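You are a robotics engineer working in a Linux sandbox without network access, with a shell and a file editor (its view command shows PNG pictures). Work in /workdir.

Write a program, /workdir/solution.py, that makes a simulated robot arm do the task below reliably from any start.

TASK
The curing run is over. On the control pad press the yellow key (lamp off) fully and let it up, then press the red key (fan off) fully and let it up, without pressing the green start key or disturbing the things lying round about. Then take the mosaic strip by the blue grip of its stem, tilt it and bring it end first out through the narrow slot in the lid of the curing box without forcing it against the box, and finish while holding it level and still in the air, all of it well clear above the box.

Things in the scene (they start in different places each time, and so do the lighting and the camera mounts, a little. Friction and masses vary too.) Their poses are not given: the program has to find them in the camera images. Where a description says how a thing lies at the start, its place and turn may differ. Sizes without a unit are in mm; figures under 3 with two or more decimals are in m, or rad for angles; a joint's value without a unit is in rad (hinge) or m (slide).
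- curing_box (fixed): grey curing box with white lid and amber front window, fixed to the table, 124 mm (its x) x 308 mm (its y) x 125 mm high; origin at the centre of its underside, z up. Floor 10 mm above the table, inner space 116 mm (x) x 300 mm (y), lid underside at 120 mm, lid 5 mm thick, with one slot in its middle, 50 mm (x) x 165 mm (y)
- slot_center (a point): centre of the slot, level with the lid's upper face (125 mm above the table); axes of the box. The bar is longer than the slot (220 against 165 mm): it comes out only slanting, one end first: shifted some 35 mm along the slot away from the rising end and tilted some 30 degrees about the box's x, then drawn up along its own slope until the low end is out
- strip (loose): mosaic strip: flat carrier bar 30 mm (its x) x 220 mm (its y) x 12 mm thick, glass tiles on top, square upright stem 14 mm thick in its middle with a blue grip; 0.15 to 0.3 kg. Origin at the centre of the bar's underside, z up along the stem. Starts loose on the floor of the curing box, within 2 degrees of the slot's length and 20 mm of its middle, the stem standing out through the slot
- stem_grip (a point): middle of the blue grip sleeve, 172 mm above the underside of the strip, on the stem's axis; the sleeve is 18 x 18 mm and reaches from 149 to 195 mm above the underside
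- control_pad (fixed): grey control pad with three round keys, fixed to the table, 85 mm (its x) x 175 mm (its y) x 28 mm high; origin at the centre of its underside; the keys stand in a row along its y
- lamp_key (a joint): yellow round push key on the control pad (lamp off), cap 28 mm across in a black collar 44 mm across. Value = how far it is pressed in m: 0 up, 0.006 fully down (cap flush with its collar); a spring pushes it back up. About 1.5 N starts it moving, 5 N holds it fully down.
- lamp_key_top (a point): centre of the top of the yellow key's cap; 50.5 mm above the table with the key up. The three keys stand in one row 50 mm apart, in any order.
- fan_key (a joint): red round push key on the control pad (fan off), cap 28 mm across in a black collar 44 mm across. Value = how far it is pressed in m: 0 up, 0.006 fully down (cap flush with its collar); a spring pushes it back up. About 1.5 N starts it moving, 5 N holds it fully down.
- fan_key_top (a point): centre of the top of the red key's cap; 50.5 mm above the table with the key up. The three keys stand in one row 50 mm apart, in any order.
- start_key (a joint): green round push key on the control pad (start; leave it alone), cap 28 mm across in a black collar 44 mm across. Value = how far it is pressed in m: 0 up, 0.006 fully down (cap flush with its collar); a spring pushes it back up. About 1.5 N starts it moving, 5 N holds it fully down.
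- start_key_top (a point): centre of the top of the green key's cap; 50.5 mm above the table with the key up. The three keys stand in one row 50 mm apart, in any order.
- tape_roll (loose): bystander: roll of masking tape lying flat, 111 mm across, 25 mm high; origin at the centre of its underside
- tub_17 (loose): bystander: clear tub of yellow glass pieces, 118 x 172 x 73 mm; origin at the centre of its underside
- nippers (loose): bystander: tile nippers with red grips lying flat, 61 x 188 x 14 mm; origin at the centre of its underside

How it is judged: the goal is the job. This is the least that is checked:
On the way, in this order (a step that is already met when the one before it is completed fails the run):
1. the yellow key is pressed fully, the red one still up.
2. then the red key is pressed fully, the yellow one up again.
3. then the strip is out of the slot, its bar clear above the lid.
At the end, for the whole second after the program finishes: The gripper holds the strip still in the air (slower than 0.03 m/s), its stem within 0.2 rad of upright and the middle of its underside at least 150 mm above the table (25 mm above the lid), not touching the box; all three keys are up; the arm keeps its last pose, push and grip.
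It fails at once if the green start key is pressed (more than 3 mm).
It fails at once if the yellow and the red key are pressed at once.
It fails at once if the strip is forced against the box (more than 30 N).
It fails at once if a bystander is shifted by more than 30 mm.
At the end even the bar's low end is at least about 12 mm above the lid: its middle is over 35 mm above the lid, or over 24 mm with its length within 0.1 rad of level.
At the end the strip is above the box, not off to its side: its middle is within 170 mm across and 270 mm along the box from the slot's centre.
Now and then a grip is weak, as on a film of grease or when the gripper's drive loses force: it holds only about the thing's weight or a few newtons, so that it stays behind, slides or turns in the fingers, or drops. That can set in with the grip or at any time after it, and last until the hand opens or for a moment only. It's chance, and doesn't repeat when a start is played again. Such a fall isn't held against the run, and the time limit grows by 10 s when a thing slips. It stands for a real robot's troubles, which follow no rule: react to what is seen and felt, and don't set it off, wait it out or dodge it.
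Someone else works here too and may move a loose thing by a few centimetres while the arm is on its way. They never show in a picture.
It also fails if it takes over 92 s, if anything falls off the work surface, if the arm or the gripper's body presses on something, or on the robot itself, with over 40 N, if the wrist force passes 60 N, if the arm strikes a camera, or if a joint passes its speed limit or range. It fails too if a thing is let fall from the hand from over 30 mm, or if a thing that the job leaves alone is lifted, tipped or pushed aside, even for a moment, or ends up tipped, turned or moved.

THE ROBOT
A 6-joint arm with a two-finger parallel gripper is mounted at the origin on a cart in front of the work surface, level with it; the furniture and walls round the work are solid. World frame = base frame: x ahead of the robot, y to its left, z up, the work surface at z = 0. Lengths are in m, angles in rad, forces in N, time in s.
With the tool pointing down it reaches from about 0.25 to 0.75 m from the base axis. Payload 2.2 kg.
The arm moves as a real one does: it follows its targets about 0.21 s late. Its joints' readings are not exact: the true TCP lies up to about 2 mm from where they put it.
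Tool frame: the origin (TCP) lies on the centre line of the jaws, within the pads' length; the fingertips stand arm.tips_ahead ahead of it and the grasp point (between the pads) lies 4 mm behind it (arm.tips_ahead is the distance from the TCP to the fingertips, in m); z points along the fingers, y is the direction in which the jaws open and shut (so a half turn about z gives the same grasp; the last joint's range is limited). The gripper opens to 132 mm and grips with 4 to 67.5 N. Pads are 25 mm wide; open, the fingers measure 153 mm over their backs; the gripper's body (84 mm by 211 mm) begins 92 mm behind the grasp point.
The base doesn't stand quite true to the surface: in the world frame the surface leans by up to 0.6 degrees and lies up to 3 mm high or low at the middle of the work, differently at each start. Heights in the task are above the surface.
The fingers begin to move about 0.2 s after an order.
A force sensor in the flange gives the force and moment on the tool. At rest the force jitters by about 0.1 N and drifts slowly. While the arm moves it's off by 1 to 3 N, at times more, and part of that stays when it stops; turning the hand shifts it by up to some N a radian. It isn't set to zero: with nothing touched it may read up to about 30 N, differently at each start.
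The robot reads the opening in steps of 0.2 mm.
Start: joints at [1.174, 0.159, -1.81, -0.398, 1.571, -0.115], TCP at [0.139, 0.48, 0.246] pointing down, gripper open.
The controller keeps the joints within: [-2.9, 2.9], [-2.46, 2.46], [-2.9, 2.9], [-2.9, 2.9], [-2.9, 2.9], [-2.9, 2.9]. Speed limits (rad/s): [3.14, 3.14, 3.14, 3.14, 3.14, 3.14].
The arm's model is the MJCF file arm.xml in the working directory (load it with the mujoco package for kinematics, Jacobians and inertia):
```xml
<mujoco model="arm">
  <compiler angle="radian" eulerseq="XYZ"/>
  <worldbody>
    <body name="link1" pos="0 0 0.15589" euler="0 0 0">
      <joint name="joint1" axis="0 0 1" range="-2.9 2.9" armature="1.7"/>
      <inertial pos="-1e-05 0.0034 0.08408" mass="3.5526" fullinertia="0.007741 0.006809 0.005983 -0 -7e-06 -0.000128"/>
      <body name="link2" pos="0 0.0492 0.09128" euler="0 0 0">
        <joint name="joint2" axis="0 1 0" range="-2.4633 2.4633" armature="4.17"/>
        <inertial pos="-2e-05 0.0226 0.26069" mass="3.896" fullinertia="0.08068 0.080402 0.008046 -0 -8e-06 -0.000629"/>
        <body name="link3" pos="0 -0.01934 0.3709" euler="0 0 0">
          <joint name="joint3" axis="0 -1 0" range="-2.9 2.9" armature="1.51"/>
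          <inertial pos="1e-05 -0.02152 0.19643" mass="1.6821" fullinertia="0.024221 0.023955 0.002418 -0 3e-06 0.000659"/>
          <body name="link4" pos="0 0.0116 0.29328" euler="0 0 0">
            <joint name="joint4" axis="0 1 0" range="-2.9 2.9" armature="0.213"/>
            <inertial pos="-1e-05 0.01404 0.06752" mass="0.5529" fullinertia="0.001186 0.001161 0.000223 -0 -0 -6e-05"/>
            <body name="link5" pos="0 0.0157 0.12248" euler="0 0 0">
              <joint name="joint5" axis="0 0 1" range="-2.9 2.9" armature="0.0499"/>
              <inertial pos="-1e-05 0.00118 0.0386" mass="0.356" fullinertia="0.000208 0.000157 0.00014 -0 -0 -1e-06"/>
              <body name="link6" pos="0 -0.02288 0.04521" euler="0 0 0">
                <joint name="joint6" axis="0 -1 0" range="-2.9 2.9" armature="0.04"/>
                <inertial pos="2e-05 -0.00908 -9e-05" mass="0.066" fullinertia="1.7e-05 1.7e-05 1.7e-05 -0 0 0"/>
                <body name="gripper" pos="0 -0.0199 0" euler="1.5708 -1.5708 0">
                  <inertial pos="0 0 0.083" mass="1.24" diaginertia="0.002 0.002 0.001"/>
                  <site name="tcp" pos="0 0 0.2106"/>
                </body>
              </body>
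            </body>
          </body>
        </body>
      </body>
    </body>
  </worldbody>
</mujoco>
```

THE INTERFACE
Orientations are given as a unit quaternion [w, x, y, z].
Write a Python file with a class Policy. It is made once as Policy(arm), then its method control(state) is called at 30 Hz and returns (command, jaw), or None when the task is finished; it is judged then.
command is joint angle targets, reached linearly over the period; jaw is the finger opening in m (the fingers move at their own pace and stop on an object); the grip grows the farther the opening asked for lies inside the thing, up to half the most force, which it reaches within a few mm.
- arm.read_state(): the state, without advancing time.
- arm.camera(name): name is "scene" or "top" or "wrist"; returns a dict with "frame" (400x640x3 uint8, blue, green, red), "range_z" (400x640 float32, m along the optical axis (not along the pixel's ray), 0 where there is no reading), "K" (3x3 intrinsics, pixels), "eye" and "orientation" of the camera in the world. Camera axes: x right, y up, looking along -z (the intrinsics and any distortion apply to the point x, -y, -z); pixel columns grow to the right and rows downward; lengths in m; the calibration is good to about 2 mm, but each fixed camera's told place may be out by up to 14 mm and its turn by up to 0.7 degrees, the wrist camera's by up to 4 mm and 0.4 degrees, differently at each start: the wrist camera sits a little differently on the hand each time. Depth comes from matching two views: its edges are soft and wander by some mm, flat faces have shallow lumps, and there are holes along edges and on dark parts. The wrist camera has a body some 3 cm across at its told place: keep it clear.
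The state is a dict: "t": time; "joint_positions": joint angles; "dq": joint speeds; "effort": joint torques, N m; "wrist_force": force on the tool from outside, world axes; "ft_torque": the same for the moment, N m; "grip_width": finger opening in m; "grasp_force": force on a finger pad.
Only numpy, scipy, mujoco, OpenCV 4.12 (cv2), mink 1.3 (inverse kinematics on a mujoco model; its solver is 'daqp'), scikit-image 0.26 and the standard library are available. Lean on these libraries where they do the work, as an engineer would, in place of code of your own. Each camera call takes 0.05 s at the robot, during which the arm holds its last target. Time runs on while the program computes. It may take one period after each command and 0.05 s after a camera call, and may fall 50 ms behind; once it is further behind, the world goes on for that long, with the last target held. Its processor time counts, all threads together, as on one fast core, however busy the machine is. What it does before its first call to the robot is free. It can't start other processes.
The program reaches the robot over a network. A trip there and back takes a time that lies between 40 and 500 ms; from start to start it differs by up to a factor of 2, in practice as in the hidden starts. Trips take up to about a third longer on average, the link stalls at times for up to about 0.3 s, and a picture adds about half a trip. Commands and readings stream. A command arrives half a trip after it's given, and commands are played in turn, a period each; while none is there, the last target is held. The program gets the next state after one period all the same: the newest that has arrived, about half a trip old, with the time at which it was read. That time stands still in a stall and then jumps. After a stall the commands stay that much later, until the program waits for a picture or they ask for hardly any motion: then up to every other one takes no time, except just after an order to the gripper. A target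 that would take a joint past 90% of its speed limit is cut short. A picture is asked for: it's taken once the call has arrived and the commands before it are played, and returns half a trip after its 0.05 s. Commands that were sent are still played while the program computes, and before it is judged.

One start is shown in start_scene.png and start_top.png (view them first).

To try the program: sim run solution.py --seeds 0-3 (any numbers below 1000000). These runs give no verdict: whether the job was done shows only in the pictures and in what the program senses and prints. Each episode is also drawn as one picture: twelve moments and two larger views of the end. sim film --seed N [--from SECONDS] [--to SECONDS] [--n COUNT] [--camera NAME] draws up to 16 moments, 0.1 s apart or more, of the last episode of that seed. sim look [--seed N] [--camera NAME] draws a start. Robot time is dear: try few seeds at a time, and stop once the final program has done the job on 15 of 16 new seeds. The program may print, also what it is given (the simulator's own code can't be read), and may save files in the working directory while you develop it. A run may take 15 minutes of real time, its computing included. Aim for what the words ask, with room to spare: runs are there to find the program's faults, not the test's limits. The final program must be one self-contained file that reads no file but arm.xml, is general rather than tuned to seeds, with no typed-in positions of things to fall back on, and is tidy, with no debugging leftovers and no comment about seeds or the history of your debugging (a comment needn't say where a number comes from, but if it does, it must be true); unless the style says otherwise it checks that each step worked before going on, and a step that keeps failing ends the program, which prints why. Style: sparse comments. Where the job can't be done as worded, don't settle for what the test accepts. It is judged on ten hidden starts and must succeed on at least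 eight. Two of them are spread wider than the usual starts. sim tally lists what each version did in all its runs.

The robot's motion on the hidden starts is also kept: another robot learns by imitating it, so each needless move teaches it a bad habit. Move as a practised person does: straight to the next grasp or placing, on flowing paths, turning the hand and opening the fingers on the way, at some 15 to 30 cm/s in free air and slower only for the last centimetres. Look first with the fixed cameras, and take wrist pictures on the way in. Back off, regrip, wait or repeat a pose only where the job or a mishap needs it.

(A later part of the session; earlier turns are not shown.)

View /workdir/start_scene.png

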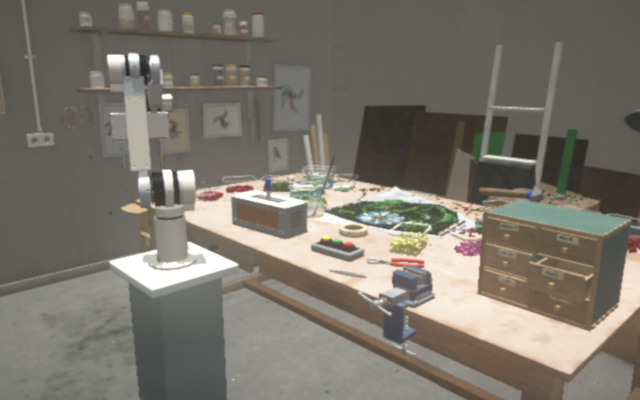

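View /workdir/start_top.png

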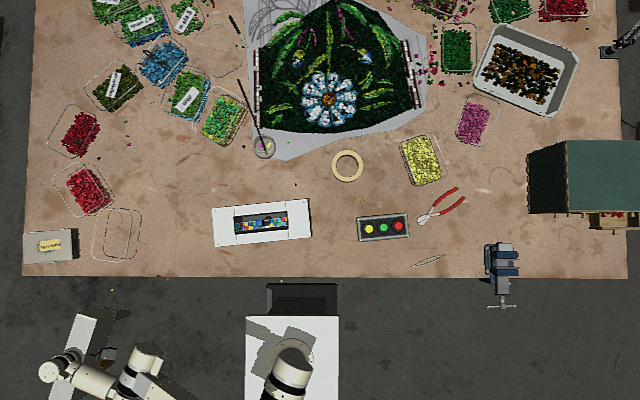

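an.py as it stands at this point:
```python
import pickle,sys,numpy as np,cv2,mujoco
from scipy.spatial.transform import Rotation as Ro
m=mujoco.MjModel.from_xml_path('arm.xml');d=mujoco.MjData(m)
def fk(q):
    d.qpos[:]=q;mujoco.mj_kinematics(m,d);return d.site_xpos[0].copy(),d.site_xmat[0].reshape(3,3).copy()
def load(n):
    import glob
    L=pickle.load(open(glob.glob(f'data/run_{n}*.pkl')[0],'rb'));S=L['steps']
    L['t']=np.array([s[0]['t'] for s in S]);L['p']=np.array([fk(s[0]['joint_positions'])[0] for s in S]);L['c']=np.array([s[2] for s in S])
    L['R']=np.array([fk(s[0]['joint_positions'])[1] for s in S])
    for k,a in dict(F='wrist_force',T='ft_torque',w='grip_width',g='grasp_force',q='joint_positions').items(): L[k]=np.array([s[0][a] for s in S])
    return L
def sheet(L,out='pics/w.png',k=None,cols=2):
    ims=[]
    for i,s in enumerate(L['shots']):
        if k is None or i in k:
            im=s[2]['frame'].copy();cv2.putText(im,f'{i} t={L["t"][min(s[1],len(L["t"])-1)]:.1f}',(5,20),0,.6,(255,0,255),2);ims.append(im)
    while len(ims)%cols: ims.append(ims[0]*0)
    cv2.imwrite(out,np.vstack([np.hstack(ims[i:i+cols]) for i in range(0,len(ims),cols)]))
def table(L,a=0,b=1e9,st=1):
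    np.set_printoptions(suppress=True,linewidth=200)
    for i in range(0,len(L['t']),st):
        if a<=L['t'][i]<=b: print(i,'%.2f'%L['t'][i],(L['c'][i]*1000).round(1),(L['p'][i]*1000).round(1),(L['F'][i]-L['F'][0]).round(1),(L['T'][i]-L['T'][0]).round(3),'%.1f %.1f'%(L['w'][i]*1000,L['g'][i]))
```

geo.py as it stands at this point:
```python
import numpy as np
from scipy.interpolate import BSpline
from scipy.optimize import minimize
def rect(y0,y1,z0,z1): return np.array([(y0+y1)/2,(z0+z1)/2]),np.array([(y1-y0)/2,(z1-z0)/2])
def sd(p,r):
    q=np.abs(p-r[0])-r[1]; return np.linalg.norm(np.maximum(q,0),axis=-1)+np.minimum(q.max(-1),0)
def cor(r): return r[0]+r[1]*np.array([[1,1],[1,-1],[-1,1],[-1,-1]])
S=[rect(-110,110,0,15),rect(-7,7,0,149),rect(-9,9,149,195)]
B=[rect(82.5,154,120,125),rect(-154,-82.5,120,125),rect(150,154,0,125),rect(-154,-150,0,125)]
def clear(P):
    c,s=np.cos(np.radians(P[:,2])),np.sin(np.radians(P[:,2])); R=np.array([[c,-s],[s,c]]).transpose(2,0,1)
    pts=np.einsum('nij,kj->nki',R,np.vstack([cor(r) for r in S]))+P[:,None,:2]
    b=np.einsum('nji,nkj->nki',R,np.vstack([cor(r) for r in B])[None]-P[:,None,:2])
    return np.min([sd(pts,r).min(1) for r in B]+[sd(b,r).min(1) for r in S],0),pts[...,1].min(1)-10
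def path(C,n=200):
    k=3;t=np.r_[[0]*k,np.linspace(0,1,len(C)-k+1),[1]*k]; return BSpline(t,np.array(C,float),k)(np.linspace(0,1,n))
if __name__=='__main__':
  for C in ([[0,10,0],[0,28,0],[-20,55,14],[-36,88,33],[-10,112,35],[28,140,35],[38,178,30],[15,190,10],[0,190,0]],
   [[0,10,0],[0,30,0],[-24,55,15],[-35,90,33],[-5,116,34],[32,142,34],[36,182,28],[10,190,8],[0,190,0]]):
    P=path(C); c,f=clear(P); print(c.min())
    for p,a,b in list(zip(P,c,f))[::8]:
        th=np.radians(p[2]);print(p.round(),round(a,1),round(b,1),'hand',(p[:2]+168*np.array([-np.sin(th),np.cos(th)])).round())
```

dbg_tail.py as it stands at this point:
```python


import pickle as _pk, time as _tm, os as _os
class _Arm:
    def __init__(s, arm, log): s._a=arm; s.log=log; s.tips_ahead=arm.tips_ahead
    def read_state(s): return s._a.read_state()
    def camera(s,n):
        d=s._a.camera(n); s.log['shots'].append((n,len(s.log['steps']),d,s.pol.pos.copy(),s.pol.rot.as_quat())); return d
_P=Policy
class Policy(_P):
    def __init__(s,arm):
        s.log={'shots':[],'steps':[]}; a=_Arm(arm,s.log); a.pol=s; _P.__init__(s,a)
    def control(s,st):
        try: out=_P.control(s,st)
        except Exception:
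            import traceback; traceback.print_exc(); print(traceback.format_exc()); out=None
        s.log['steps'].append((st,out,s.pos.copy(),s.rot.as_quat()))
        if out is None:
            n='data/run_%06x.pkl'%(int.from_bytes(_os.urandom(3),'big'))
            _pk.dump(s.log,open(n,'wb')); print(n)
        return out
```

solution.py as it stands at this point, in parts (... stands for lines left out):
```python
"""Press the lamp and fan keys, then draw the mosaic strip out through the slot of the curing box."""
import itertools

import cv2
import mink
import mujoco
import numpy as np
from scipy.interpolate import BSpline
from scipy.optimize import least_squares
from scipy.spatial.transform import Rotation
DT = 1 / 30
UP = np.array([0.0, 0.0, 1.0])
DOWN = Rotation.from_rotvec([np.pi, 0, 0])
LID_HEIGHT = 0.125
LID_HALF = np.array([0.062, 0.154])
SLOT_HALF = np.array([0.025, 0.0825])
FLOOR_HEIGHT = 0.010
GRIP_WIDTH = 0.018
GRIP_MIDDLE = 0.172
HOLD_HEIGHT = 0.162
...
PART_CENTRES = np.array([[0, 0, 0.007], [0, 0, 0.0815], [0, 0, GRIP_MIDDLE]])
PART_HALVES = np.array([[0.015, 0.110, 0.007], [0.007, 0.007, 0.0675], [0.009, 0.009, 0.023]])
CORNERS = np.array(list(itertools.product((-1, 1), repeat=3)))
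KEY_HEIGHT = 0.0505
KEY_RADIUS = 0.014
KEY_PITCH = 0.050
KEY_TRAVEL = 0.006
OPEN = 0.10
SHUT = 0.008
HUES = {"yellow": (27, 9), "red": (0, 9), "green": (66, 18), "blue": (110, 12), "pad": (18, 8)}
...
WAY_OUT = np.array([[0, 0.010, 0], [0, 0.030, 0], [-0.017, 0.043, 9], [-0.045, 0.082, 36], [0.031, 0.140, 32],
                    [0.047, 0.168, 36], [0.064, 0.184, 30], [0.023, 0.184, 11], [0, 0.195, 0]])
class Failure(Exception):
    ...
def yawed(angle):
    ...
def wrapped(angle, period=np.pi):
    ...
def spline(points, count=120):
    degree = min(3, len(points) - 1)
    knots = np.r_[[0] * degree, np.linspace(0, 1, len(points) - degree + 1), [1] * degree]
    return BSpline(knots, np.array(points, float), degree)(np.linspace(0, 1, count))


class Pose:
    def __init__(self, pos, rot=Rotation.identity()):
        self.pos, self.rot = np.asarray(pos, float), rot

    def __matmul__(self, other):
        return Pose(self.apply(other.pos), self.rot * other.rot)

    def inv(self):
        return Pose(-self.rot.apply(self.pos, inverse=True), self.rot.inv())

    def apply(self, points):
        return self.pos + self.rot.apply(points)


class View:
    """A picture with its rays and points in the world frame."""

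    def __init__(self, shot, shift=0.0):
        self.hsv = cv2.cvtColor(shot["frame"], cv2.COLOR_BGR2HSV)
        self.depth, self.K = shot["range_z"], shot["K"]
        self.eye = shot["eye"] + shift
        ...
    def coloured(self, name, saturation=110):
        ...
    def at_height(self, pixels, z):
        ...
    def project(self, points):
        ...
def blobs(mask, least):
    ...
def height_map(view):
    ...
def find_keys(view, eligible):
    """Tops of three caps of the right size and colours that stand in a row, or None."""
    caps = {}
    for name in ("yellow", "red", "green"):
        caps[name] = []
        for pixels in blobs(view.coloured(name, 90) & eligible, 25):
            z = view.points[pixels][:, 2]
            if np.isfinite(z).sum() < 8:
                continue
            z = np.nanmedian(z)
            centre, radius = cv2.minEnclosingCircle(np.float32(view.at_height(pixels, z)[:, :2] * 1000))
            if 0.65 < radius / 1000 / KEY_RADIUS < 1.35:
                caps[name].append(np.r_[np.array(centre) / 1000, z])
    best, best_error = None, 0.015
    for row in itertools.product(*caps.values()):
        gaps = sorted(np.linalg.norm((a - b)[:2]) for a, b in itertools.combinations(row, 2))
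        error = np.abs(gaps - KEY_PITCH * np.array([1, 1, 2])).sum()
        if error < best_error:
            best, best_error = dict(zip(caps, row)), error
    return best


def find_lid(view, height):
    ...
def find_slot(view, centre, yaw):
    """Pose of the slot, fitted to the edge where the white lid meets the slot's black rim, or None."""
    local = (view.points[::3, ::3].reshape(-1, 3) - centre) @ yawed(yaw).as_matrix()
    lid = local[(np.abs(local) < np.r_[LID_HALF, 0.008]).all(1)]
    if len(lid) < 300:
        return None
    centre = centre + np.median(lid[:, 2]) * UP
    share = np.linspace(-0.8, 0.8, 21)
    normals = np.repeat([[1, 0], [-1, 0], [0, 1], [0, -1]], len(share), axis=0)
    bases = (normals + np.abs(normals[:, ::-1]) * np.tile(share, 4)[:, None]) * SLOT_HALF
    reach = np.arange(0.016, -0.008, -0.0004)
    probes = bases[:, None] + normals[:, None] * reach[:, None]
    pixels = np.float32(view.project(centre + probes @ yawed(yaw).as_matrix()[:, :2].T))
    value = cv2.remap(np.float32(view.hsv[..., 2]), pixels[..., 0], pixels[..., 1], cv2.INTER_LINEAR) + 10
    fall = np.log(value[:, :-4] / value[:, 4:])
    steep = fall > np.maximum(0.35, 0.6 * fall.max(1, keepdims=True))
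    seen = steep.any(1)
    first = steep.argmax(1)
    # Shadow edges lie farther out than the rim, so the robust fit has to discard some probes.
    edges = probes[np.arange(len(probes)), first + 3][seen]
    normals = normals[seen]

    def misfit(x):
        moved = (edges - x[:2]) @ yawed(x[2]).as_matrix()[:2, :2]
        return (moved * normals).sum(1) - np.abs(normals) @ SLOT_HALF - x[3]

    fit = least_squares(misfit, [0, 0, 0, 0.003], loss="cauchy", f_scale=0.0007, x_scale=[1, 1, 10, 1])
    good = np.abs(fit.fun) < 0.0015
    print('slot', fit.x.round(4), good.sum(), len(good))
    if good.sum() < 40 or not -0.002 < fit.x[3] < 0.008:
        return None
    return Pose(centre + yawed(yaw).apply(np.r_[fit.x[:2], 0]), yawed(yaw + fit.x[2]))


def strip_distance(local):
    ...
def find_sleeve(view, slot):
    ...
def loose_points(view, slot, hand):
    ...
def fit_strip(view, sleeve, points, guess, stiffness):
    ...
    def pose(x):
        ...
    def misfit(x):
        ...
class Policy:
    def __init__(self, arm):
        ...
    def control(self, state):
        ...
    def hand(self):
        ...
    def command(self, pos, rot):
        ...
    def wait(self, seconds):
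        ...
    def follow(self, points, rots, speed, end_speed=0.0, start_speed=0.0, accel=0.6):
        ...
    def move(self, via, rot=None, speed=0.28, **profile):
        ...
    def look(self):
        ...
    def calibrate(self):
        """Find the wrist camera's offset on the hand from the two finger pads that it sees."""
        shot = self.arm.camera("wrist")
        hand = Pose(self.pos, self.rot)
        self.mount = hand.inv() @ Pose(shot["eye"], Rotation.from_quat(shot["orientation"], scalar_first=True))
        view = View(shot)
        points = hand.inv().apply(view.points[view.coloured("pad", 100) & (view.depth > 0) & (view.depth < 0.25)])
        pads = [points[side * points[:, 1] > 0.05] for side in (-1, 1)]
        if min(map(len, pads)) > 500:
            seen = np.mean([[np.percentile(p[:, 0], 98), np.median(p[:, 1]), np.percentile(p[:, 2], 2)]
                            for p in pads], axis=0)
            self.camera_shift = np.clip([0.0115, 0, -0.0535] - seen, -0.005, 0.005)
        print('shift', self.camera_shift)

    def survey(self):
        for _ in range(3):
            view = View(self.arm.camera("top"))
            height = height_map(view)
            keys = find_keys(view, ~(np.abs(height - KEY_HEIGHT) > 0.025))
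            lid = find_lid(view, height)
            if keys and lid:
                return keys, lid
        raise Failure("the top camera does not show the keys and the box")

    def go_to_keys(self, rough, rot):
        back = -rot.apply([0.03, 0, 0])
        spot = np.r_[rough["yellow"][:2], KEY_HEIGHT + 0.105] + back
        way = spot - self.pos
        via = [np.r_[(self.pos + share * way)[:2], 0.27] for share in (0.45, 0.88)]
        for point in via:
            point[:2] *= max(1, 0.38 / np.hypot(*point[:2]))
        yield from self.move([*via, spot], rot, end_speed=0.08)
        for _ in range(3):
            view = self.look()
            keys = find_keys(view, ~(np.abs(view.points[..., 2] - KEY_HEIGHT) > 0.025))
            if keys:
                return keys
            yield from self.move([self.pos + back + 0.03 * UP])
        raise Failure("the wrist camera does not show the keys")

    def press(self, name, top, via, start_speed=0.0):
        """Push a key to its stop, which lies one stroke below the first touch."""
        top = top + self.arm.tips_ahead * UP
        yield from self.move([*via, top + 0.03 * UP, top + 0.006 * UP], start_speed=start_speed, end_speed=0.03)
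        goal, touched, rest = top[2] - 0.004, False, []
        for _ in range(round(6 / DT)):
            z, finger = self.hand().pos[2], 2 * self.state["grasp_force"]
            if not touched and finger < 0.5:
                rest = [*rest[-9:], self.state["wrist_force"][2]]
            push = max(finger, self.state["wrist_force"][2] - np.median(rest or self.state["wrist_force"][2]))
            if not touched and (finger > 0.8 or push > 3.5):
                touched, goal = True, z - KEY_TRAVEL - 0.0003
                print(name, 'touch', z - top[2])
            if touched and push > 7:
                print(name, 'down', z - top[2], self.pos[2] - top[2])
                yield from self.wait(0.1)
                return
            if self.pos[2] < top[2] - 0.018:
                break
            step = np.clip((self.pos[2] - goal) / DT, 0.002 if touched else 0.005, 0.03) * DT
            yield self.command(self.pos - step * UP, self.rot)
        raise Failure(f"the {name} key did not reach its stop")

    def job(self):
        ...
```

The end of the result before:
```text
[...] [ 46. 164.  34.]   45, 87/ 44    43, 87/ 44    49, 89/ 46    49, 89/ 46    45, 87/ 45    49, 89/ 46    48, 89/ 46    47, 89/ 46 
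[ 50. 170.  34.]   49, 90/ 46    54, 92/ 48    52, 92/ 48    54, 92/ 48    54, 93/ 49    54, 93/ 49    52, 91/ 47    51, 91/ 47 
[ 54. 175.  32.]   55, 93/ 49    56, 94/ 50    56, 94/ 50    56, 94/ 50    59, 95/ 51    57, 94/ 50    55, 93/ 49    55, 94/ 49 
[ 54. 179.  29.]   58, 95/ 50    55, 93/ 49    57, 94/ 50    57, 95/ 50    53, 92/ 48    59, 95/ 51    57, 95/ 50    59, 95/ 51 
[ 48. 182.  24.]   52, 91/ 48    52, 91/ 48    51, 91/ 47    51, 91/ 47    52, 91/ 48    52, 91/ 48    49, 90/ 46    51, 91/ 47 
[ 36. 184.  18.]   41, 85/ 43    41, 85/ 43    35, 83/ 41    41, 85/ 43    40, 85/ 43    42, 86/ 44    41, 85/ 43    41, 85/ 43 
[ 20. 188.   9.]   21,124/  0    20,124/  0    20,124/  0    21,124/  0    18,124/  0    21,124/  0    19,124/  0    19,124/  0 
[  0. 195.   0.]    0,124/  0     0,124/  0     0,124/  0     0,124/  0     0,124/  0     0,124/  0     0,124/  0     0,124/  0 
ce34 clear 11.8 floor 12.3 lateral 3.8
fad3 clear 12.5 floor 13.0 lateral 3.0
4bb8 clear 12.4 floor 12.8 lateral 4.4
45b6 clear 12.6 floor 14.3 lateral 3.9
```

```bash
cd /workdir; cat > solution.py <<'E'
"""Press the lamp and fan keys, then draw the mosaic strip out through the slot of the curing box."""
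import itertools

import cv2
import mink
import mujoco
import numpy as np
from scipy.interpolate import BSpline
from scipy.optimize import least_squares
from scipy.spatial.transform import Rotation

DT = 1 / 30
UP = np.array([0.0, 0.0, 1.0])
DOWN = Rotation.from_rotvec([np.pi, 0, 0])
HUES = {"yellow": (27, 9), "red": (0, 9), "green": (66, 18), "blue": (110, 12), "pad": (18, 8)}

KEY_HEIGHT = 0.0505
KEY_RADIUS = 0.014
KEY_PITCH = 0.050
KEY_TRAVEL = 0.006

LID_HEIGHT = 0.125
LID_HALF = np.array([0.062, 0.154])
SLOT_HALF = np.array([0.025, 0.0825])
FLOOR = -0.115  # in the slot's frame

# Bar with its tiles, stem and sleeve, as boxes in the strip's frame.
PART_CENTRES = np.array([[0, 0, 0.007], [0, 0, 0.0815], [0, 0, 0.172]])
PART_HALVES = np.array([[0.015, 0.110, 0.007], [0.007, 0.007, 0.0675], [0.009, 0.009, 0.023]])
CORNERS = np.array(list(itertools.product((-1, 1), repeat=3)))
HOLD_HEIGHT = 0.162
OPEN, SHUT = 0.10, 0.008
FIRM = 15.0

# Spline control points of the way out, in the slot's frame: the strip's y, z and tilt in degrees.
WAY_OUT = np.array([[-0.017, -0.082, 9], [-0.045, -0.043, 36], [0.031, 0.015, 32], [0.047, 0.043, 36],
                    [0.064, 0.059, 30], [0.023, 0.059, 11], [0, 0.070, 0]])


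class Failure(Exception):
    pass


class Pose:
    """One rigid pose, or a stack of them."""

    def __init__(self, pos, rot=Rotation.identity()):
        self.pos, self.rot = np.asarray(pos, float), rot

    def __matmul__(self, other):
        return Pose(self.apply(other.pos), self.rot * other.rot)

    def __getitem__(self, index):
        return Pose(self.pos[index], self.rot[index])

    def inv(self):
        return Pose(-self.rot.apply(self.pos, inverse=True), self.rot.inv())

    def apply(self, points):
        return self.pos + self.rot.apply(points)


GRASP = Pose(HOLD_HEIGHT * UP, DOWN)


def yawed(angle):
    return Rotation.from_rotvec(angle * UP)


def tilt_of(pose):
    return np.arccos(np.clip(pose.rot.apply(UP)[2], -1, 1))


def spline(points, count=120):
    degree = min(3, len(points) - 1)
    knots = np.r_[[0] * degree, np.linspace(0, 1, len(points) - degree + 1), [1] * degree]
    return BSpline(knots, np.array(points, float), degree)(np.linspace(0, 1, count))


def as_row(pose):
    return np.r_[pose.pos, pose.rot.as_rotvec()]


def as_poses(rows):
    return Pose(rows[:, :3], Rotation.from_rotvec(rows[:, 3:]))


def camera_pose(shot):
    return Pose(shot["eye"], Rotation.from_quat(shot["orientation"], scalar_first=True))


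class View:
    """A picture with its rays and points in the world frame."""

    def __init__(self, shot, hand=None, shift=0.0):
        self.hsv = cv2.cvtColor(shot["frame"], cv2.COLOR_BGR2HSV)
        self.depth, self.K, self.hand = shot["range_z"], shot["K"], hand
        self.eye = shot["eye"] + shift
        self.axes = camera_pose(shot).rot.as_matrix() * [1, -1, -1]
        to_ray = self.axes @ np.linalg.inv(self.K)
        rows, cols = (np.arange(n)[:, None] for n in self.depth.shape)
        self.rays = np.float32(rows * to_ray[:, 1] + to_ray[:, 2])[:, None] + np.float32(cols * to_ray[:, 0])
        self.points = np.float32(self.eye) + self.rays * np.where(self.depth > 0, self.depth, np.nan)[..., None]

    def coloured(self, name, saturation):
        hue, spread = HUES[name]
        in_range = np.abs((np.arange(256) - hue + 90) % 180 - 90) <= spread
        return in_range[self.hsv[..., 0]] & (self.hsv[..., 1] > saturation) & (self.hsv[..., 2] > 25)

    def on_level(self, pixels, z):
        rays = self.rays[pixels]
        return self.eye[:2] + rays[:, :2] * ((z - self.eye[2]) / rays[:, 2:])

    def project(self, points):
        p = (points - self.eye) @ self.axes @ self.K.T
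        return p[..., :2] / p[..., 2:]


def blobs(mask, least):
    _, labels, stats, _ = cv2.connectedComponentsWithStats(np.uint8(mask), connectivity=4)
    for i in np.argsort(-stats[:, 4]):
        x, y, w, h, area = stats[i]
        if i and area >= least:
            rows, cols = np.nonzero(labels[y:y + h, x:x + w] == i)
            yield rows + y, cols + x


def height_over_table(view):
    p = view.points[::6, ::6].reshape(-1, 3)
    p = p[(np.abs(p[:, 2]) < 0.05) & (p[:, 0] > 0.2) & (np.hypot(p[:, 0], p[:, 1]) < 0.8)]
    basis = np.c_[p[:, :2], np.ones(len(p))]
    plane = np.array([0, 0, np.median(p[:, 2])])
    for band in (0.02, 0.01, 0.006, 0.004):
        near = np.abs(p[:, 2] - basis @ plane) < band
        plane = np.linalg.lstsq(basis[near], p[near, 2], rcond=None)[0]
    return view.points @ np.float32([-plane[0], -plane[1], 1]) - plane[2]


def find_keys(view, height):
    """Tops of three caps of the right size and colours that stand in a row, or None."""
    eligible = ~(np.abs(height - KEY_HEIGHT) > 0.025)
    caps = {"yellow": [], "red": [], "green": []}
    for name, found in caps.items():
        for pixels in blobs(view.coloured(name, 70) & eligible, 25):
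            z = view.points[pixels][:, 2]
            if np.isfinite(z).sum() < 8:
                continue
            z = np.nanmedian(z)
            centre, radius = cv2.minEnclosingCircle(np.float32(view.on_level(pixels, z) * 1000))
            if 0.65 < radius / 1000 / KEY_RADIUS < 1.35:
                found.append(np.r_[np.array(centre) / 1000, z])
    best, best_error = None, 0.015
    for row in itertools.product(*caps.values()):
        gaps = sorted(np.linalg.norm((a - b)[:2]) for a, b in itertools.combinations(row, 2))
        error = np.abs(gaps - KEY_PITCH * np.array([1, 1, 2])).sum()
        if error < best_error:
            best, best_error = dict(zip(caps, row)), error
    return best


def find_lid(view, height):
    """Rough pose of the lid from its outline, its x pointing away from the robot, or None."""
    for pixels in blobs((np.abs(height - LID_HEIGHT) < 0.02) & (view.hsv[..., 1] < 80), 800):
        pixels = tuple(p[::len(p) // 5000 + 1] for p in pixels)
        z = np.median(view.points[pixels][:, 2])
        centre, size, angle = cv2.minAreaRect(np.float32(view.on_level(pixels, z) * 1000))
        if np.abs(np.sort(size) / 1000 - 2 * LID_HALF).max() < 0.03:
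            yaw = (angle + 90 * (size[0] > size[1]) + 90) % 180 - 90
            return Pose(np.r_[np.array(centre) / 1000, z], yawed(np.radians(yaw)))
    return None


def find_slot(view):
    """Pose of the slot, fitted to the edge where the white lid meets the slot's black rim, or None."""
    lid = find_lid(view, view.points[..., 2])
    if lid is None:
        return None
    share = np.linspace(-0.8, 0.8, 21)
    normals = np.repeat([[1, 0], [-1, 0], [0, 1], [0, -1]], len(share), axis=0)
    bases = (normals + np.abs(normals[:, ::-1]) * np.tile(share, 4)[:, None]) * SLOT_HALF
    probes = bases[:, None] + normals[:, None] * np.arange(0.016, -0.008, -0.0004)[:, None]
    pixels = np.float32(view.project(lid.pos + probes @ lid.rot.as_matrix()[:, :2].T))
    value = cv2.remap(np.float32(view.hsv[..., 2]), pixels[..., 0], pixels[..., 1], cv2.INTER_LINEAR) + 10
    fall = np.log(value[:, :-4] / value[:, 4:])
    steep = fall > np.maximum(0.35, 0.6 * fall.max(1, keepdims=True))
    seen = steep.any(1)
    if seen.sum() < 40:
        return None
    edges, normals = probes[np.arange(len(probes)), steep.argmax(1) + 3][seen], normals[seen]

    def misfit(x):
        moved = (edges - x[:2]) @ yawed(x[2]).as_matrix()[:2, :2]
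        return (moved * normals).sum(1) - np.abs(normals) @ SLOT_HALF - x[3]

    fit = least_squares(misfit, [0, 0, 0, 0.004], loss="cauchy", f_scale=0.0007, x_scale=[1, 1, 10, 1])
    if (np.abs(fit.fun) < 0.0015).sum() < 40 or not 0.001 < fit.x[3] < 0.007:
        return None
    return lid @ Pose(np.r_[fit.x[:2], 0], yawed(fit.x[2]))


def strip_distance(local):
    excess = np.abs(local[..., None, :] - PART_CENTRES) - PART_HALVES
    return (np.linalg.norm(np.maximum(excess, 0), axis=-1) + np.minimum(excess.max(-1), 0)).min(-1)


class Sighting:
    """What a wrist picture shows of the strip: the blue sleeve, and the points on neither box nor hand."""

    def __init__(self, view, slot, opening):
        self.view, self.slot = view, slot
        blue = view.coloured("blue", 70)
        local = slot.inv().apply(view.points[blue])
        blue[blue] = (np.abs(local[:, :2]) < LID_HALF + 0.08).all(1) & (local[:, 2] > 0.025)
        near = cv2.dilate(np.uint8(blue), np.ones((5, 5), np.uint8)) > 0
        self.sleeve = next(blobs(view.coloured("blue", 70) & near, 150), None)

        points = view.points[::3, ::3].reshape(-1, 3)
        box = slot.inv().apply(points)
        above = (np.abs(box[:, :2]) < LID_HALF + 0.02).all(1) & (box[:, 2] > 0.007)
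        in_slot = (np.abs(box[:, :2]) < SLOT_HALF - 0.004).all(1)
        inside = (np.abs(box[:, :2]) < LID_HALF - 0.012).all(1) & (box[:, 2] < -0.03)
        points = points[(above | in_slot | inside) & (box[:, 2] > FLOOR + 0.008)]
        tool = view.hand.inv().apply(points)
        fingers = (tool[:, 2] < 0.016) & (np.abs(tool[:, 1]) > opening / 2 - 0.003)
        points = points[(tool[:, 2] > -0.06) & ~fingers]
        self.points = points[::len(points) // 500 + 1]
        self.usable = self.sleeve is not None and len(self.points) > 40

    def explained(self, strip):
        return np.mean(np.abs(strip_distance(strip.inv().apply(self.points))) < 0.004)

    def best(self, guesses):
        points = self.points[::len(self.points) // 120 + 1]
        local = (points - guesses.pos[:, None]) @ guesses.rot.as_matrix()
        return guesses[np.minimum(np.abs(strip_distance(local)), 0.012).sum(1).argmin()]

    def behind_sleeve(self, rots):
        """Poses with the given turns whose sleeve stands where the sleeve is seen."""
        pixels = np.array(self.sleeve)
        middle = np.argsort(np.linalg.norm(pixels.T - pixels.mean(1), axis=1))[:60]
        surface = np.nanmedian(self.view.points[tuple(pixels[:, middle])], axis=0)
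        ray = (surface - self.view.eye) / np.linalg.norm(surface - self.view.eye)
        depth = (PART_HALVES[2] / (np.abs(rots.apply(ray, inverse=True)) + 1e-6)).min(-1, keepdims=True)
        return Pose(surface + depth * ray - rots.apply(PART_CENTRES[2]), rots)

    def refine(self, guess, level=False):
        """Robust Gauss-Newton fit to the points and to the sleeve's outline."""
        view = self.view
        points = self.points[strip_distance(guess.inv().apply(self.points)) < 0.02]
        angles = np.arange(12) * np.pi / 6
        sides = np.array([np.cos(angles), np.sin(angles)])
        outline = (np.c_[self.sleeve[1], self.sleeve[0]] @ sides).max(0) + 0.5
        corners = PART_CENTRES[2] + 0.002 * UP + CORNERS * (PART_HALVES[2] - [0.0005, 0.0005, 0.002])
        pixel = np.linalg.norm(guess.apply(PART_CENTRES[2]) - view.eye) / view.K[0, 0]
        pivot = Pose(PART_CENTRES[2])
        pivoted, back = guess @ pivot, pivot.inv()

        def pose(x):
            return pivoted @ Pose(x[:3], Rotation.from_rotvec(10 * x[3:])) @ back

        def misfit(x):
            strip = pose(x)
            return np.r_[strip_distance(strip.inv().apply(points)),
                         ((view.project(strip.apply(corners)) @ sides).max(0) - outline) * pixel]

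        weights = np.r_[np.ones(len(points)), np.full(len(angles), 10.0)]
        tie = np.array([0, 0, 0, 1e5, 1e5, 2] if level else [0, 0, 0, 1, 1, 2])
        x = np.zeros(6)
        for scale in (0.008, 0.005, 0.003, 0.002, 0.0015, 0.0015, 0.0015):
            error = misfit(x)
            slope = np.array([misfit(x + step) - error for step in 1e-4 * np.eye(6)]).T / 1e-4
            weighted = slope.T * (weights / (1 + (error / scale) ** 2))
            x -= np.linalg.solve(weighted @ slope + np.diag(tie + 0.5), weighted @ error + tie * x)
        return pose(x)

    def resting(self):
        """Pose of the strip where it stands or leans, or None."""
        if not self.usable:
            return None
        strip = self.refine(self.behind_sleeve(self.slot.rot), level=True)
        if self.explained(strip) > 0.8:
            return strip
        turns = list(itertools.product(range(-20, 21, 10), range(-60, 61, 6), range(-36, 37, 12)))
        guess = self.best(self.behind_sleeve(self.slot.rot * Rotation.from_euler("yxz", turns, degrees=True)))
        strip = self.refine(self.refine(guess))
        return strip if self.explained(strip) > 0.6 else None

    def in_hand(self, held):
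        """Pose of the strip in the tool's frame, which may have slid or swung from held, or None."""
        if not self.usable:
            return None
        strip = self.refine(self.view.hand @ held)
        if self.explained(strip) < 0.8:
            slips = np.array([[0, 0, slide, roll, pitch, 0] for slide in np.arange(-0.006, 0.043, 0.006)
                              for roll in np.arange(-6, 7) * 0.1 for pitch in np.arange(-3, 4) * 0.1])
            strip = self.refine(self.refine(self.best(self.view.hand @ as_poses(slips) @ GRASP.inv())))
        return self.view.hand.inv() @ strip if self.explained(strip) > 0.6 else None


def way_out(start, side):
    """Poses of the strip in the slot's frame, from where it rests to the level hold above the lid."""
    first = as_row(start)
    if tilt_of(start) > 0.25:
        side = np.sign(first[3])
    rows = np.zeros((len(WAY_OUT), 6))
    rows[:, 1:4] = WAY_OUT * [side, 1, np.radians(side)]
    lifted = first * [0.6, 1, 1, 1, 0.6, 0.6] + [0, 0, 0.02, 0, 0, 0]
    if start.pos[2] > -0.01:
        rows = rows[-1:]
    elif tilt_of(start) > 0.25:
        lifted[2] += 0.01
        rows = rows[2:]
        rows[:2, 1] = side * np.maximum(side * rows[:2, 1], side * first[1])
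    return as_poses(spline([first, lifted, *rows]))


class Policy:
    def __init__(self, arm):
        self.arm = arm
        model = mujoco.MjModel.from_xml_path("arm.xml")
        self.solver, self.sensed = mink.Configuration(model), mink.Configuration(model)
        self.task = mink.FrameTask("tcp", "site", 1.0, 0.3)
        self.limits = [mink.ConfigurationLimit(model)]
        self.camera_shift = np.zeros(3)
        self.state = self.target = self.jaw = self.mount = self.slot = self.held = None
        self.steps = self.job()

    def control(self, state):
        self.state = state
        try:
            return next(self.steps, None)
        except Failure as why:
            print("Stopped:", why)
            return None

    def job(self):
        self.solver.update(self.state["joint_positions"])
        self.target = self.hand()
        self.calibrate()
        rough, lid = self.survey()
        self.jaw = 0.0
        keys = yield from self.go_to_keys(rough["yellow"], lid.rot * DOWN)
        yield from self.press("yellow", keys["yellow"], [], start_speed=0.08)
        yield from self.press("red", keys["red"], [self.target.pos + 0.045 * UP])
        strip = yield from self.go_to_box(lid.pos + keys["yellow"] - rough["yellow"])
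        for _ in range(6):
            if strip is None:
                strip = yield from self.search()
            if (yield from self.take(strip)) and (yield from self.draw_out()):
                print("Done: the strip is held level above the box.")
                return
            strip = yield from self.let_go()
        raise Failure("the strip could not be held in six tries")

    # Motion

    def hand(self):
        self.sensed.update(self.state["joint_positions"])
        pose = self.sensed.get_transform_frame_to_world("tcp", "site")
        return Pose(pose.translation().copy(), Rotation.from_matrix(pose.rotation().as_matrix()))

    def command(self, pose):
        self.task.set_target(mink.SE3(np.r_[pose.rot.as_quat(scalar_first=True), pose.pos]))
        for _ in range(2):
            velocity = mink.solve_ik(self.solver, [self.task], DT, "daqp", damping=1e-5, limits=self.limits)
            self.solver.integrate_inplace(velocity, DT)
        if np.linalg.norm(self.task.compute_error(self.solver)[:3]) > 0.005:
            raise Failure("the path leaves the arm's reach")
        self.target = pose
        return self.solver.q.copy(), self.jaw

    def wait(self, seconds, until=lambda: False):
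        for _ in range(round(seconds / DT)):
            if until():
                return True
            yield self.solver.q.copy(), self.jaw
        return False

    def settle(self):
        yield from self.wait(1.0, lambda: np.linalg.norm(self.hand().pos - self.target.pos) < 0.003
                             and np.abs(self.state["dq"]).max() < 0.04)

    def follow(self, path, speed, start_speed=0.0, end_speed=0.0, accel=0.6, stop=lambda: False):
        """Run along a stack of poses within a speed and an acceleration; False if stopped on the way."""
        turns = (path.rot[1:] * path.rot[:-1].inv()).as_rotvec()
        moves = np.c_[np.diff(path.pos, axis=0), 0.22 * turns]
        ds = np.linalg.norm(moves, axis=1) + 1e-9
        bend = np.linalg.norm(np.diff(moves / ds[:, None], axis=0), axis=1) / ds[1:]
        v = np.minimum(speed, np.r_[start_speed, np.sqrt(accel / (bend + 1e-6)), end_speed])
        for i in range(len(ds)):
            v[i + 1] = min(v[i + 1], np.sqrt(v[i] ** 2 + 2 * accel * ds[i]))
        for i in reversed(range(len(ds))):
            v[i] = min(v[i], np.sqrt(v[i + 1] ** 2 + 2 * accel * ds[i]))
        times = np.r_[0, np.cumsum(2 * ds / (v[1:] + v[:-1]))]
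        for t in np.linspace(0, times[-1], int(np.ceil(times[-1] / DT)) + 1)[1:]:
            if stop():
                return False
            i = min(np.searchsorted(times, t), len(ds)) - 1
            t -= times[i]
            part = t * (v[i] + (v[i + 1] - v[i]) * t / (2 * (times[i + 1] - times[i]))) / ds[i]
            yield self.command(Pose(path.pos[i] + part * moves[i, :3],
                                    Rotation.from_rotvec(part * turns[i]) * path.rot[i]))
        return True

    def move(self, via, rot=None, speed=0.28, **profile):
        """Curve to the last point of via, drawn towards the others, turning the hand on the way."""
        points = spline([self.target.pos, *via])
        turn = np.zeros(3) if rot is None else (rot * self.target.rot.inv()).as_rotvec()
        share = np.sin(np.linspace(0, np.pi / 2, len(points)))[:, None]
        path = Pose(points, Rotation.from_rotvec(share * turn) * self.target.rot)
        return (yield from self.follow(path, speed, **profile))

    def force_over(self, limit):
        rest = self.state["wrist_force"].copy()
        return lambda: np.linalg.norm(self.state["wrist_force"] - rest) > limit

    # Looking

    def calibrate(self):
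        """Find the wrist camera's offset on the hand from the two finger pads that it sees."""
        shot = self.arm.camera("wrist")
        self.mount = self.target.inv() @ camera_pose(shot)
        view = View(shot)
        points = view.points[view.coloured("pad", 100) & (view.depth > 0) & (view.depth < 0.25)]
        points = self.target.inv().apply(points)
        pads = [points[side * points[:, 1] > 0.05] for side in (-1, 1)]
        if min(map(len, pads)) > 500:
            seen = np.mean([[np.percentile(p[:, 0], 98), np.median(p[:, 1]), np.percentile(p[:, 2], 2)]
                            for p in pads], axis=0)
            self.camera_shift = np.clip([0.0115, 0, -0.0535] - seen, -0.005, 0.005)

    def survey(self):
        for _ in range(4):
            view = View(self.arm.camera("top"))
            height = height_over_table(view)
            keys, lid = find_keys(view, height), find_lid(view, height)
            if keys and lid:
                return keys, lid
        raise Failure("the top camera does not show the keys and the box")

    def look(self):
        shot = self.arm.camera("wrist")
        hand = camera_pose(shot) @ self.mount.inv()
        return View(shot, hand, hand.rot.apply(self.camera_shift))

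    def sight(self, view=None):
        return Sighting(view or self.look(), self.slot, self.state["grip_width"])

    # Keys

    def go_to_keys(self, rough, rot):
        back = -rot.apply([0.03, 0, 0])
        spot = np.r_[rough[:2], KEY_HEIGHT + 0.105] + back
        via = [(1 - share) * self.target.pos[:2] + share * spot[:2] for share in (0.45, 0.88)]
        via = [np.r_[p * max(1, 0.38 / np.linalg.norm(p)), 0.28] for p in via]
        yield from self.move([*via, spot], rot, end_speed=0.08)
        for _ in range(3):
            view = self.look()
            keys = find_keys(view, view.points[..., 2])
            if keys:
                return keys
            yield from self.move([self.target.pos + 0.5 * back + 0.03 * UP])
        raise Failure("the wrist camera does not show the keys")

    def press(self, name, top, via, start_speed=0.0):
        """Push a key to its stop, which lies one stroke below the first touch."""
        top = top + self.arm.tips_ahead * UP
        yield from self.move([*via, top + 0.035 * UP, top + 0.006 * UP], start_speed=start_speed, end_speed=0.03)
        goal, touched, rest = top[2] - 0.004, False, [self.state["wrist_force"][2]]
        while self.target.pos[2] > top[2] - 0.016:
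            wrist, fingers = self.state["wrist_force"][2], 2 * self.state["grasp_force"]
            push = max(fingers, wrist - np.median(rest[-12:]) - 1)
            if not touched and (fingers > 0.8 or push > 4):
                touched, goal = True, min(self.hand().pos[2], top[2] + 0.005) - KEY_TRAVEL - 0.0003
            if not touched:
                rest.append(wrist)
            elif push > 7 and self.hand().pos[2] < goal + 0.003:
                yield from self.wait(0.1)
                return
            elif push > 25:
                break
            step = np.clip(self.target.pos[2] - goal, (0.002 if touched else 0.005) * DT, 0.03 * DT)
            yield self.command(Pose(self.target.pos - step * UP, self.target.rot))
        yield from self.move([top + 0.03 * UP])
        raise Failure(f"the {name} key did not go down to its stop")

    # Strip

    def go_to_box(self, rough):
        back = -self.target.rot.apply([0.02, 0, 0])
        start, spot = self.target.pos, np.r_[rough[:2], 0.28] + back
        crest = np.r_[0.7 * start[:2] + 0.3 * spot[:2], 0.31]
        for command in self.move([start + 0.1 * UP, crest, spot], end_speed=0.06):
            if self.target.pos[2] > 0.15:
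                self.jaw = OPEN
            yield command
        for _ in range(3):
            view = self.look()
            self.slot = find_slot(view)
            if self.slot:
                return self.sight(view).resting()
            yield from self.move([self.target.pos + back + 0.02 * UP])
        raise Failure("the wrist camera does not show the slot")

    def search(self):
        """Draw the hand back from the strip and look for it from above the slot."""
        self.jaw = OPEN
        clear = self.target.apply(-0.06 * UP)
        spot = self.slot.apply([-0.035, 0, 0])
        spot[2] = max(clear[2], spot[2] + 0.17)
        yield from self.move([clear, np.r_[clear[:2], spot[2]], spot], self.slot.rot * DOWN, speed=0.2)
        for _ in range(3):
            yield from self.settle()
            strip = self.sight().resting()
            if strip:
                return strip
            yield from self.move([self.target.apply([-0.02, 0, -0.015])])
        raise Failure("the strip is not in sight, upright or leaning, in or on the box")

    def take(self, strip):
        """Bring the jaws round the sleeve, along the bar's length, and close them."""
        for _ in range(4):
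            if tilt_of(strip) > 1.1:
                raise Failure("the strip has fallen over")
            grasp = strip @ GRASP
            off = grasp.inv() @ self.target
            if off.pos[2] < -0.05 and (off.rot.magnitude() > 0.25 or np.hypot(*off.pos[:2]) > -0.6 * off.pos[2]):
                ready = grasp.apply(-0.09 * UP)
                crest = np.r_[ready[:2], max(ready[2], self.target.pos[2])]
                yield from self.move([crest, ready], grasp.rot, speed=0.22)
                strip = self.sight().resting() or strip
                grasp = strip @ GRASP
            via = [grasp.apply(share * min(off.pos[2], 0) * UP) for share in (0.6, 0.35, 0)]
            if not (yield from self.move(via, grasp.rot, speed=0.15, start_speed=0.04, accel=0.4,
                                         stop=self.force_over(10))):
                yield from self.move([self.hand().apply(-0.02 * UP)])
                return False
            strip = self.sight().resting()
            if strip is None:
                return False
            off = (strip @ GRASP).inv() @ self.target
            if np.abs(off.pos).max() < 0.004 and off.rot.magnitude() < 0.1:
                break
        else:
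            return False
        # Closing centres the sleeve between the pads and squares it to them.
        pitch = (self.target.inv() @ strip @ GRASP).rot.as_rotvec()[1]
        self.held = Pose(-off.pos * [1, 0, 1], Rotation.from_rotvec([0, pitch, 0])) @ GRASP.inv()
        self.jaw = SHUT
        firm = yield from self.wait(1.5, self.firm)
        if not firm:
            print("The grip is not firm; trying again.")
        return firm

    def dropped(self):
        return self.state["grip_width"] < 0.013

    def firm(self):
        return self.state["grasp_force"] > FIRM and 0.016 < self.state["grip_width"] < 0.021

    def strip_in_slot_frame(self):
        return self.slot.inv() @ self.target @ self.held

    def carry(self, path, speed, **profile):
        """Move the strip along poses in the slot's frame, easing onto them from where it is."""
        hands = self.slot @ path @ self.held.inv()
        gap = as_row(hands[0].inv() @ self.target)
        fade = np.clip(np.linspace(1, -2, len(hands.pos)), 0, 1)[:, None] ** 2
        return (yield from self.follow(hands @ as_poses(fade * gap), speed, accel=0.45, **profile))

    def slipped(self):
        """Look at the strip in the hand, and note its new place there if it has moved."""
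        held = self.sight().in_hand(self.held)
        if held is None:
            return True
        change = (self.held @ GRASP).inv() @ held @ GRASP
        moved = abs(change.pos[2]) > 0.004 or change.rot.magnitude() > 0.07
        if moved:
            self.held = held
        return moved

    def draw_out(self):
        """Tilt the strip, check the grip, draw it out and check again; after a slip, set it down."""
        path = way_out(self.strip_in_slot_frame(), 1 if self.slot.pos[1] > 0 else -1)
        turn = np.abs((path @ GRASP).pos[:, 1]).argmax() if path.pos[0, 2] < FLOOR + 0.02 else 0
        legs = [(path[:turn + 1], 0.15), (path[turn:], 0.2)] if turn else [(path, 0.18)]
        jammed = self.force_over(14)
        for leg, speed in legs:
            last = leg is legs[-1][0]
            done = yield from self.carry(leg, speed, start_speed=0.05 * (last and turn > 0), end_speed=0.05 * (not last),
                                         stop=lambda: not self.firm() or jammed())
            if last or not done:
                yield from self.settle()
            if self.dropped() or self.slipped() or not done or not self.firm():
                break
        else:
            yield from self.wait(DT)
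            if self.firm():
                return True
        print("The strip has left the fingers." if self.dropped() else "The grip has given way; setting the strip down.")
        if not self.dropped():
            yield from self.set_down(path)
        return False

    def set_down(self, path):
        """Put the strip on the lid if it is already out, or else back the way it came."""
        strip = self.strip_in_slot_frame()
        if strip.apply(PART_CENTRES[0] + CORNERS * PART_HALVES[0])[:, 2].min() > 0.005:
            rest = Pose(np.zeros(3))
            way = as_poses(spline([as_row(strip), as_row(Pose(0.04 * UP)), as_row(Pose(0.015 * UP))]))
        else:
            rest = path[0]
            reached = np.linalg.norm((path @ GRASP).pos - (strip @ GRASP).pos, axis=1).argmin()
            hover = np.argmax(path.pos[:, 2] > rest.pos[2] + 0.012)
            way = path[np.arange(reached, hover - 1, -1)] if reached > hover + 5 else None
        if way is not None:
            yield from self.carry(way, 0.14, stop=self.dropped)
            yield from self.settle()
        if not self.dropped():
            self.slipped()
            end = self.slot @ Pose(rest.pos + 0.002 * UP, rest.rot) @ self.held.inv()
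            landed = self.force_over(7)
            yield from self.move([end.pos], end.rot, speed=0.03, stop=lambda: self.dropped() or landed())
            yield from self.settle()

    def let_go(self):
        """Open the hand; the strip's pose if it still stands between the fingers."""
        lost = self.dropped()
        self.jaw = OPEN if lost else max(self.jaw, 0.06)
        if lost:
            return None
        yield from self.wait(1.0, lambda: self.state["grip_width"] > 0.055)
        yield from self.wait(0.2)
        return self.sight().resting()
E
cat > dbg_tail.py <<'E'


import pickle as _pk, os as _os, time as _tm
FAULTS=[]
class _Arm:
    def __init__(s, arm, log): s._a=arm; s.log=log; s.tips_ahead=arm.tips_ahead
    def read_state(s): return s._a.read_state()
    def camera(s,n):
        d=s._a.camera(n); s.log['shots'].append((n,len(s.log['steps']),d,s.pol.target.pos.copy(),s.pol.target.rot.as_quat())); return d
def _f(p): return None if p is None else (np.r_[p.pos*1e3,np.degrees(p.rot.as_rotvec())].round(1)+0).tolist()
_T=[0]
_r,_h=Sighting.resting,Sighting.in_hand
def _r2(s):
    o=_r(s); print('%.1f rest'%_T[0],o and _f(s.slot.inv()@o),o and round(s.explained(o),2),len(s.points)); return o
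def _h2(s,h):
    o=_h(s,h); print('%.1f hand'%_T[0],o and _f(o@GRASP),o and round(s.explained(s.view.hand@o),2),len(s.points)); return o
Sighting.resting,Sighting.in_hand=_r2,_h2
_P=Policy
class Policy(_P):
    def __init__(s,arm):
        s.log={'shots':[],'steps':[]}; a=_Arm(arm,s.log); a.pol=s; _P.__init__(s,a); s.n=0; s.faults=list(FAULTS)
    def control(s,st):
        _T[0]=st['t']
        try: out=_P.control(s,st)
        except Exception:
            import traceback; print(traceback.format_exc()); out=None
        if out is not None and s.held is not None and s.jaw==SHUT and s.faults:
            z,jaw,n=s.faults[0]
            if s.n or (st['grasp_force']>20 and s.strip_in_slot_frame().pos[2]>z):
                if not s.n: print('%.1f inject'%st['t'],s.faults[0])
                s.n+=1; out=(out[0],jaw)
                if s.n>=n: s.n=0; s.faults.pop(0)
        s.log['steps'].append((st,out,s.target.pos.copy(),s.target.rot.as_quat()))
        if out is None:
            s.log['slot']=s.slot and as_row(s.slot); s.log['shift']=s.camera_shift; s.log['mount']=as_row(s.mount)
            n='data/run_%06x.pkl'%(int.from_bytes(_os.urandom(3),'big'))
            _pk.dump(s.log,open(n,'wb')); print(n, 'slot',s.slot and _f(s.slot))
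        return out
E
cat > go.sh <<'E'
cat solution.py dbg_tail.py > dbg.py; [ -n "$2" ] && echo "FAULTS=$2" >> dbg.py; sim run dbg.py --seeds $1 | grep -v drawn
E
cat > t2.py <<'E'
from an import *
from solution import *
import geo,time
for st in [(0,-115,0),(20,-115,0),(40,-115,0),(-20,-115,0),(-38,-115,0),(-10,-58,31),(5,-53,34),(36,-42,41),(58,-30,50),(20,0,0)]:
    p=way_out(Pose([.015,st[0]/1e3,st[1]/1e3],Ro.from_rotvec([np.radians(st[2]),0,0])),1)
    P=np.c_[p.pos[:,1:]*1e3+[0,125],np.degrees(p.rot.as_rotvec()[:,0])];c,f=geo.clear(P);m=P[:,1]>P[0,1]+22
    turn=np.abs((p@GRASP).pos[:,1]).argmax()
    print(st,c[m].min().round(1),f[m].min().round(1),turn,P[turn].round(),'x@rim',p.pos[np.argmax(P[:,1]+110*np.sin(np.radians(P[:,2]))+14>110),0].round(4))
for n in ('ce34','fad3','4bb8','45b6'):
    L=load(n);sh=L['shots'];mount=Pose(L['p'][0],Ro.from_matrix(L['R'][0])).inv()@camera_pose(sh[0][2])
    V=lambda k:View(sh[k][2],camera_pose(sh[k][2])@mount.inv())
    t=time.time();slot=find_slot(V(3));print('slot',time.time()-t)
    for k,w in((3,.1),(4,.1),(5,.018)):
        t=time.time();s=Sighting(V(k),slot,w);o=s.resting() if k<5 else s.view.hand@s.in_hand(GRASP.inv());print((as_row(slot.inv()@o)*1e3).round(1),s.explained(o),len(s.points),time.time()-t)
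E
python t2.py
```

```text
(0, -115, 0) 13.4 11.9 40 [-27.  86.  31.] x@rim 0.0005
(20, -115, 0) 13.5 11.9 40 [-27.  86.  31.] x@rim 0.0005
(40, -115, 0) 12.7 11.9 40 [-27.  86.  31.] x@rim 0.0005
(-20, -115, 0) 12.9 11.9 40 [-27.  86.  31.] x@rim 0.0005
(-38, -115, 0) 6.7 11.9 40 [-27.  86.  31.] x@rim 0.0005
(-10, -58, 31) 15.3 22.6 0 [-10.  67.  31.] x@rim 0.015
(5, -53, 34) 17.6 25.2 0 [ 5. 72. 34.] x@rim 0.015
(36, -42, 41) 15.4 25.4 0 [36. 83. 41.] x@rim 0.015
(58, -30, 50) 13.7 27.4 0 [58. 95. 50.] x@rim 0.015
(20, 0, 0) 22.1 137.1 0 [ 20. 125.   0.] x@rim 0.015
slot 0.010248899459838867
[   5.    17.3 -116.8    6.9  -16.3    5. ] 0.8006134969325154 326 0.046285390853881836
[   1.6   16.  -116.4    3.2    2.1  111.7] 0.7673860911270983 417 0.03880620002746582
[-0.2  0.5 69.2  1.6 -1.1 -4.7] 0.8605200945626478 423 0.011491775512695312
slot 0.008569002151489258
[  -0.8   -2.7 -116.8   -0.     0.     3.6] 0.8134556574923547 327 0.011095046997070312
[  -0.8   -2.5 -116.7   -0.     0.     4.6] 0.8294117647058824 340 0.011101245880126953
[-2.9  1.2 70.7  2.4 13.5 -8.6] 0.8677884615384616 416 0.011002302169799805
slot 0.0073816776275634766
[ 1.00e-01  9.00e+00 -1.17e+02 -0.00e+00  0.00e+00 -4.80e+00] 0.8184523809523809 336 0.010301589965820312
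[   0.3    8.9 -116.6    0.    -0.     5.8] 0.8051044083526682 431 0.010509252548217773
[ -1.2  -0.5  69.7  -4.2   4.6 -10.8] 0.8704156479217604 409 0.010209083557128906
slot 0.007526397705078125
[  -3.1   -2.5 -117.4   -0.    -0.    -2. ] 0.8260869565217391 322 0.01004791259765625
[  -3.    -2.6 -116.7   -0.    -0.     8.9] 0.8328445747800587 341 0.011261701583862305
[-0.4  2.2 69.7  6.3 -4.5 -4.3] 0.8794326241134752 423 0.010905742645263672
```

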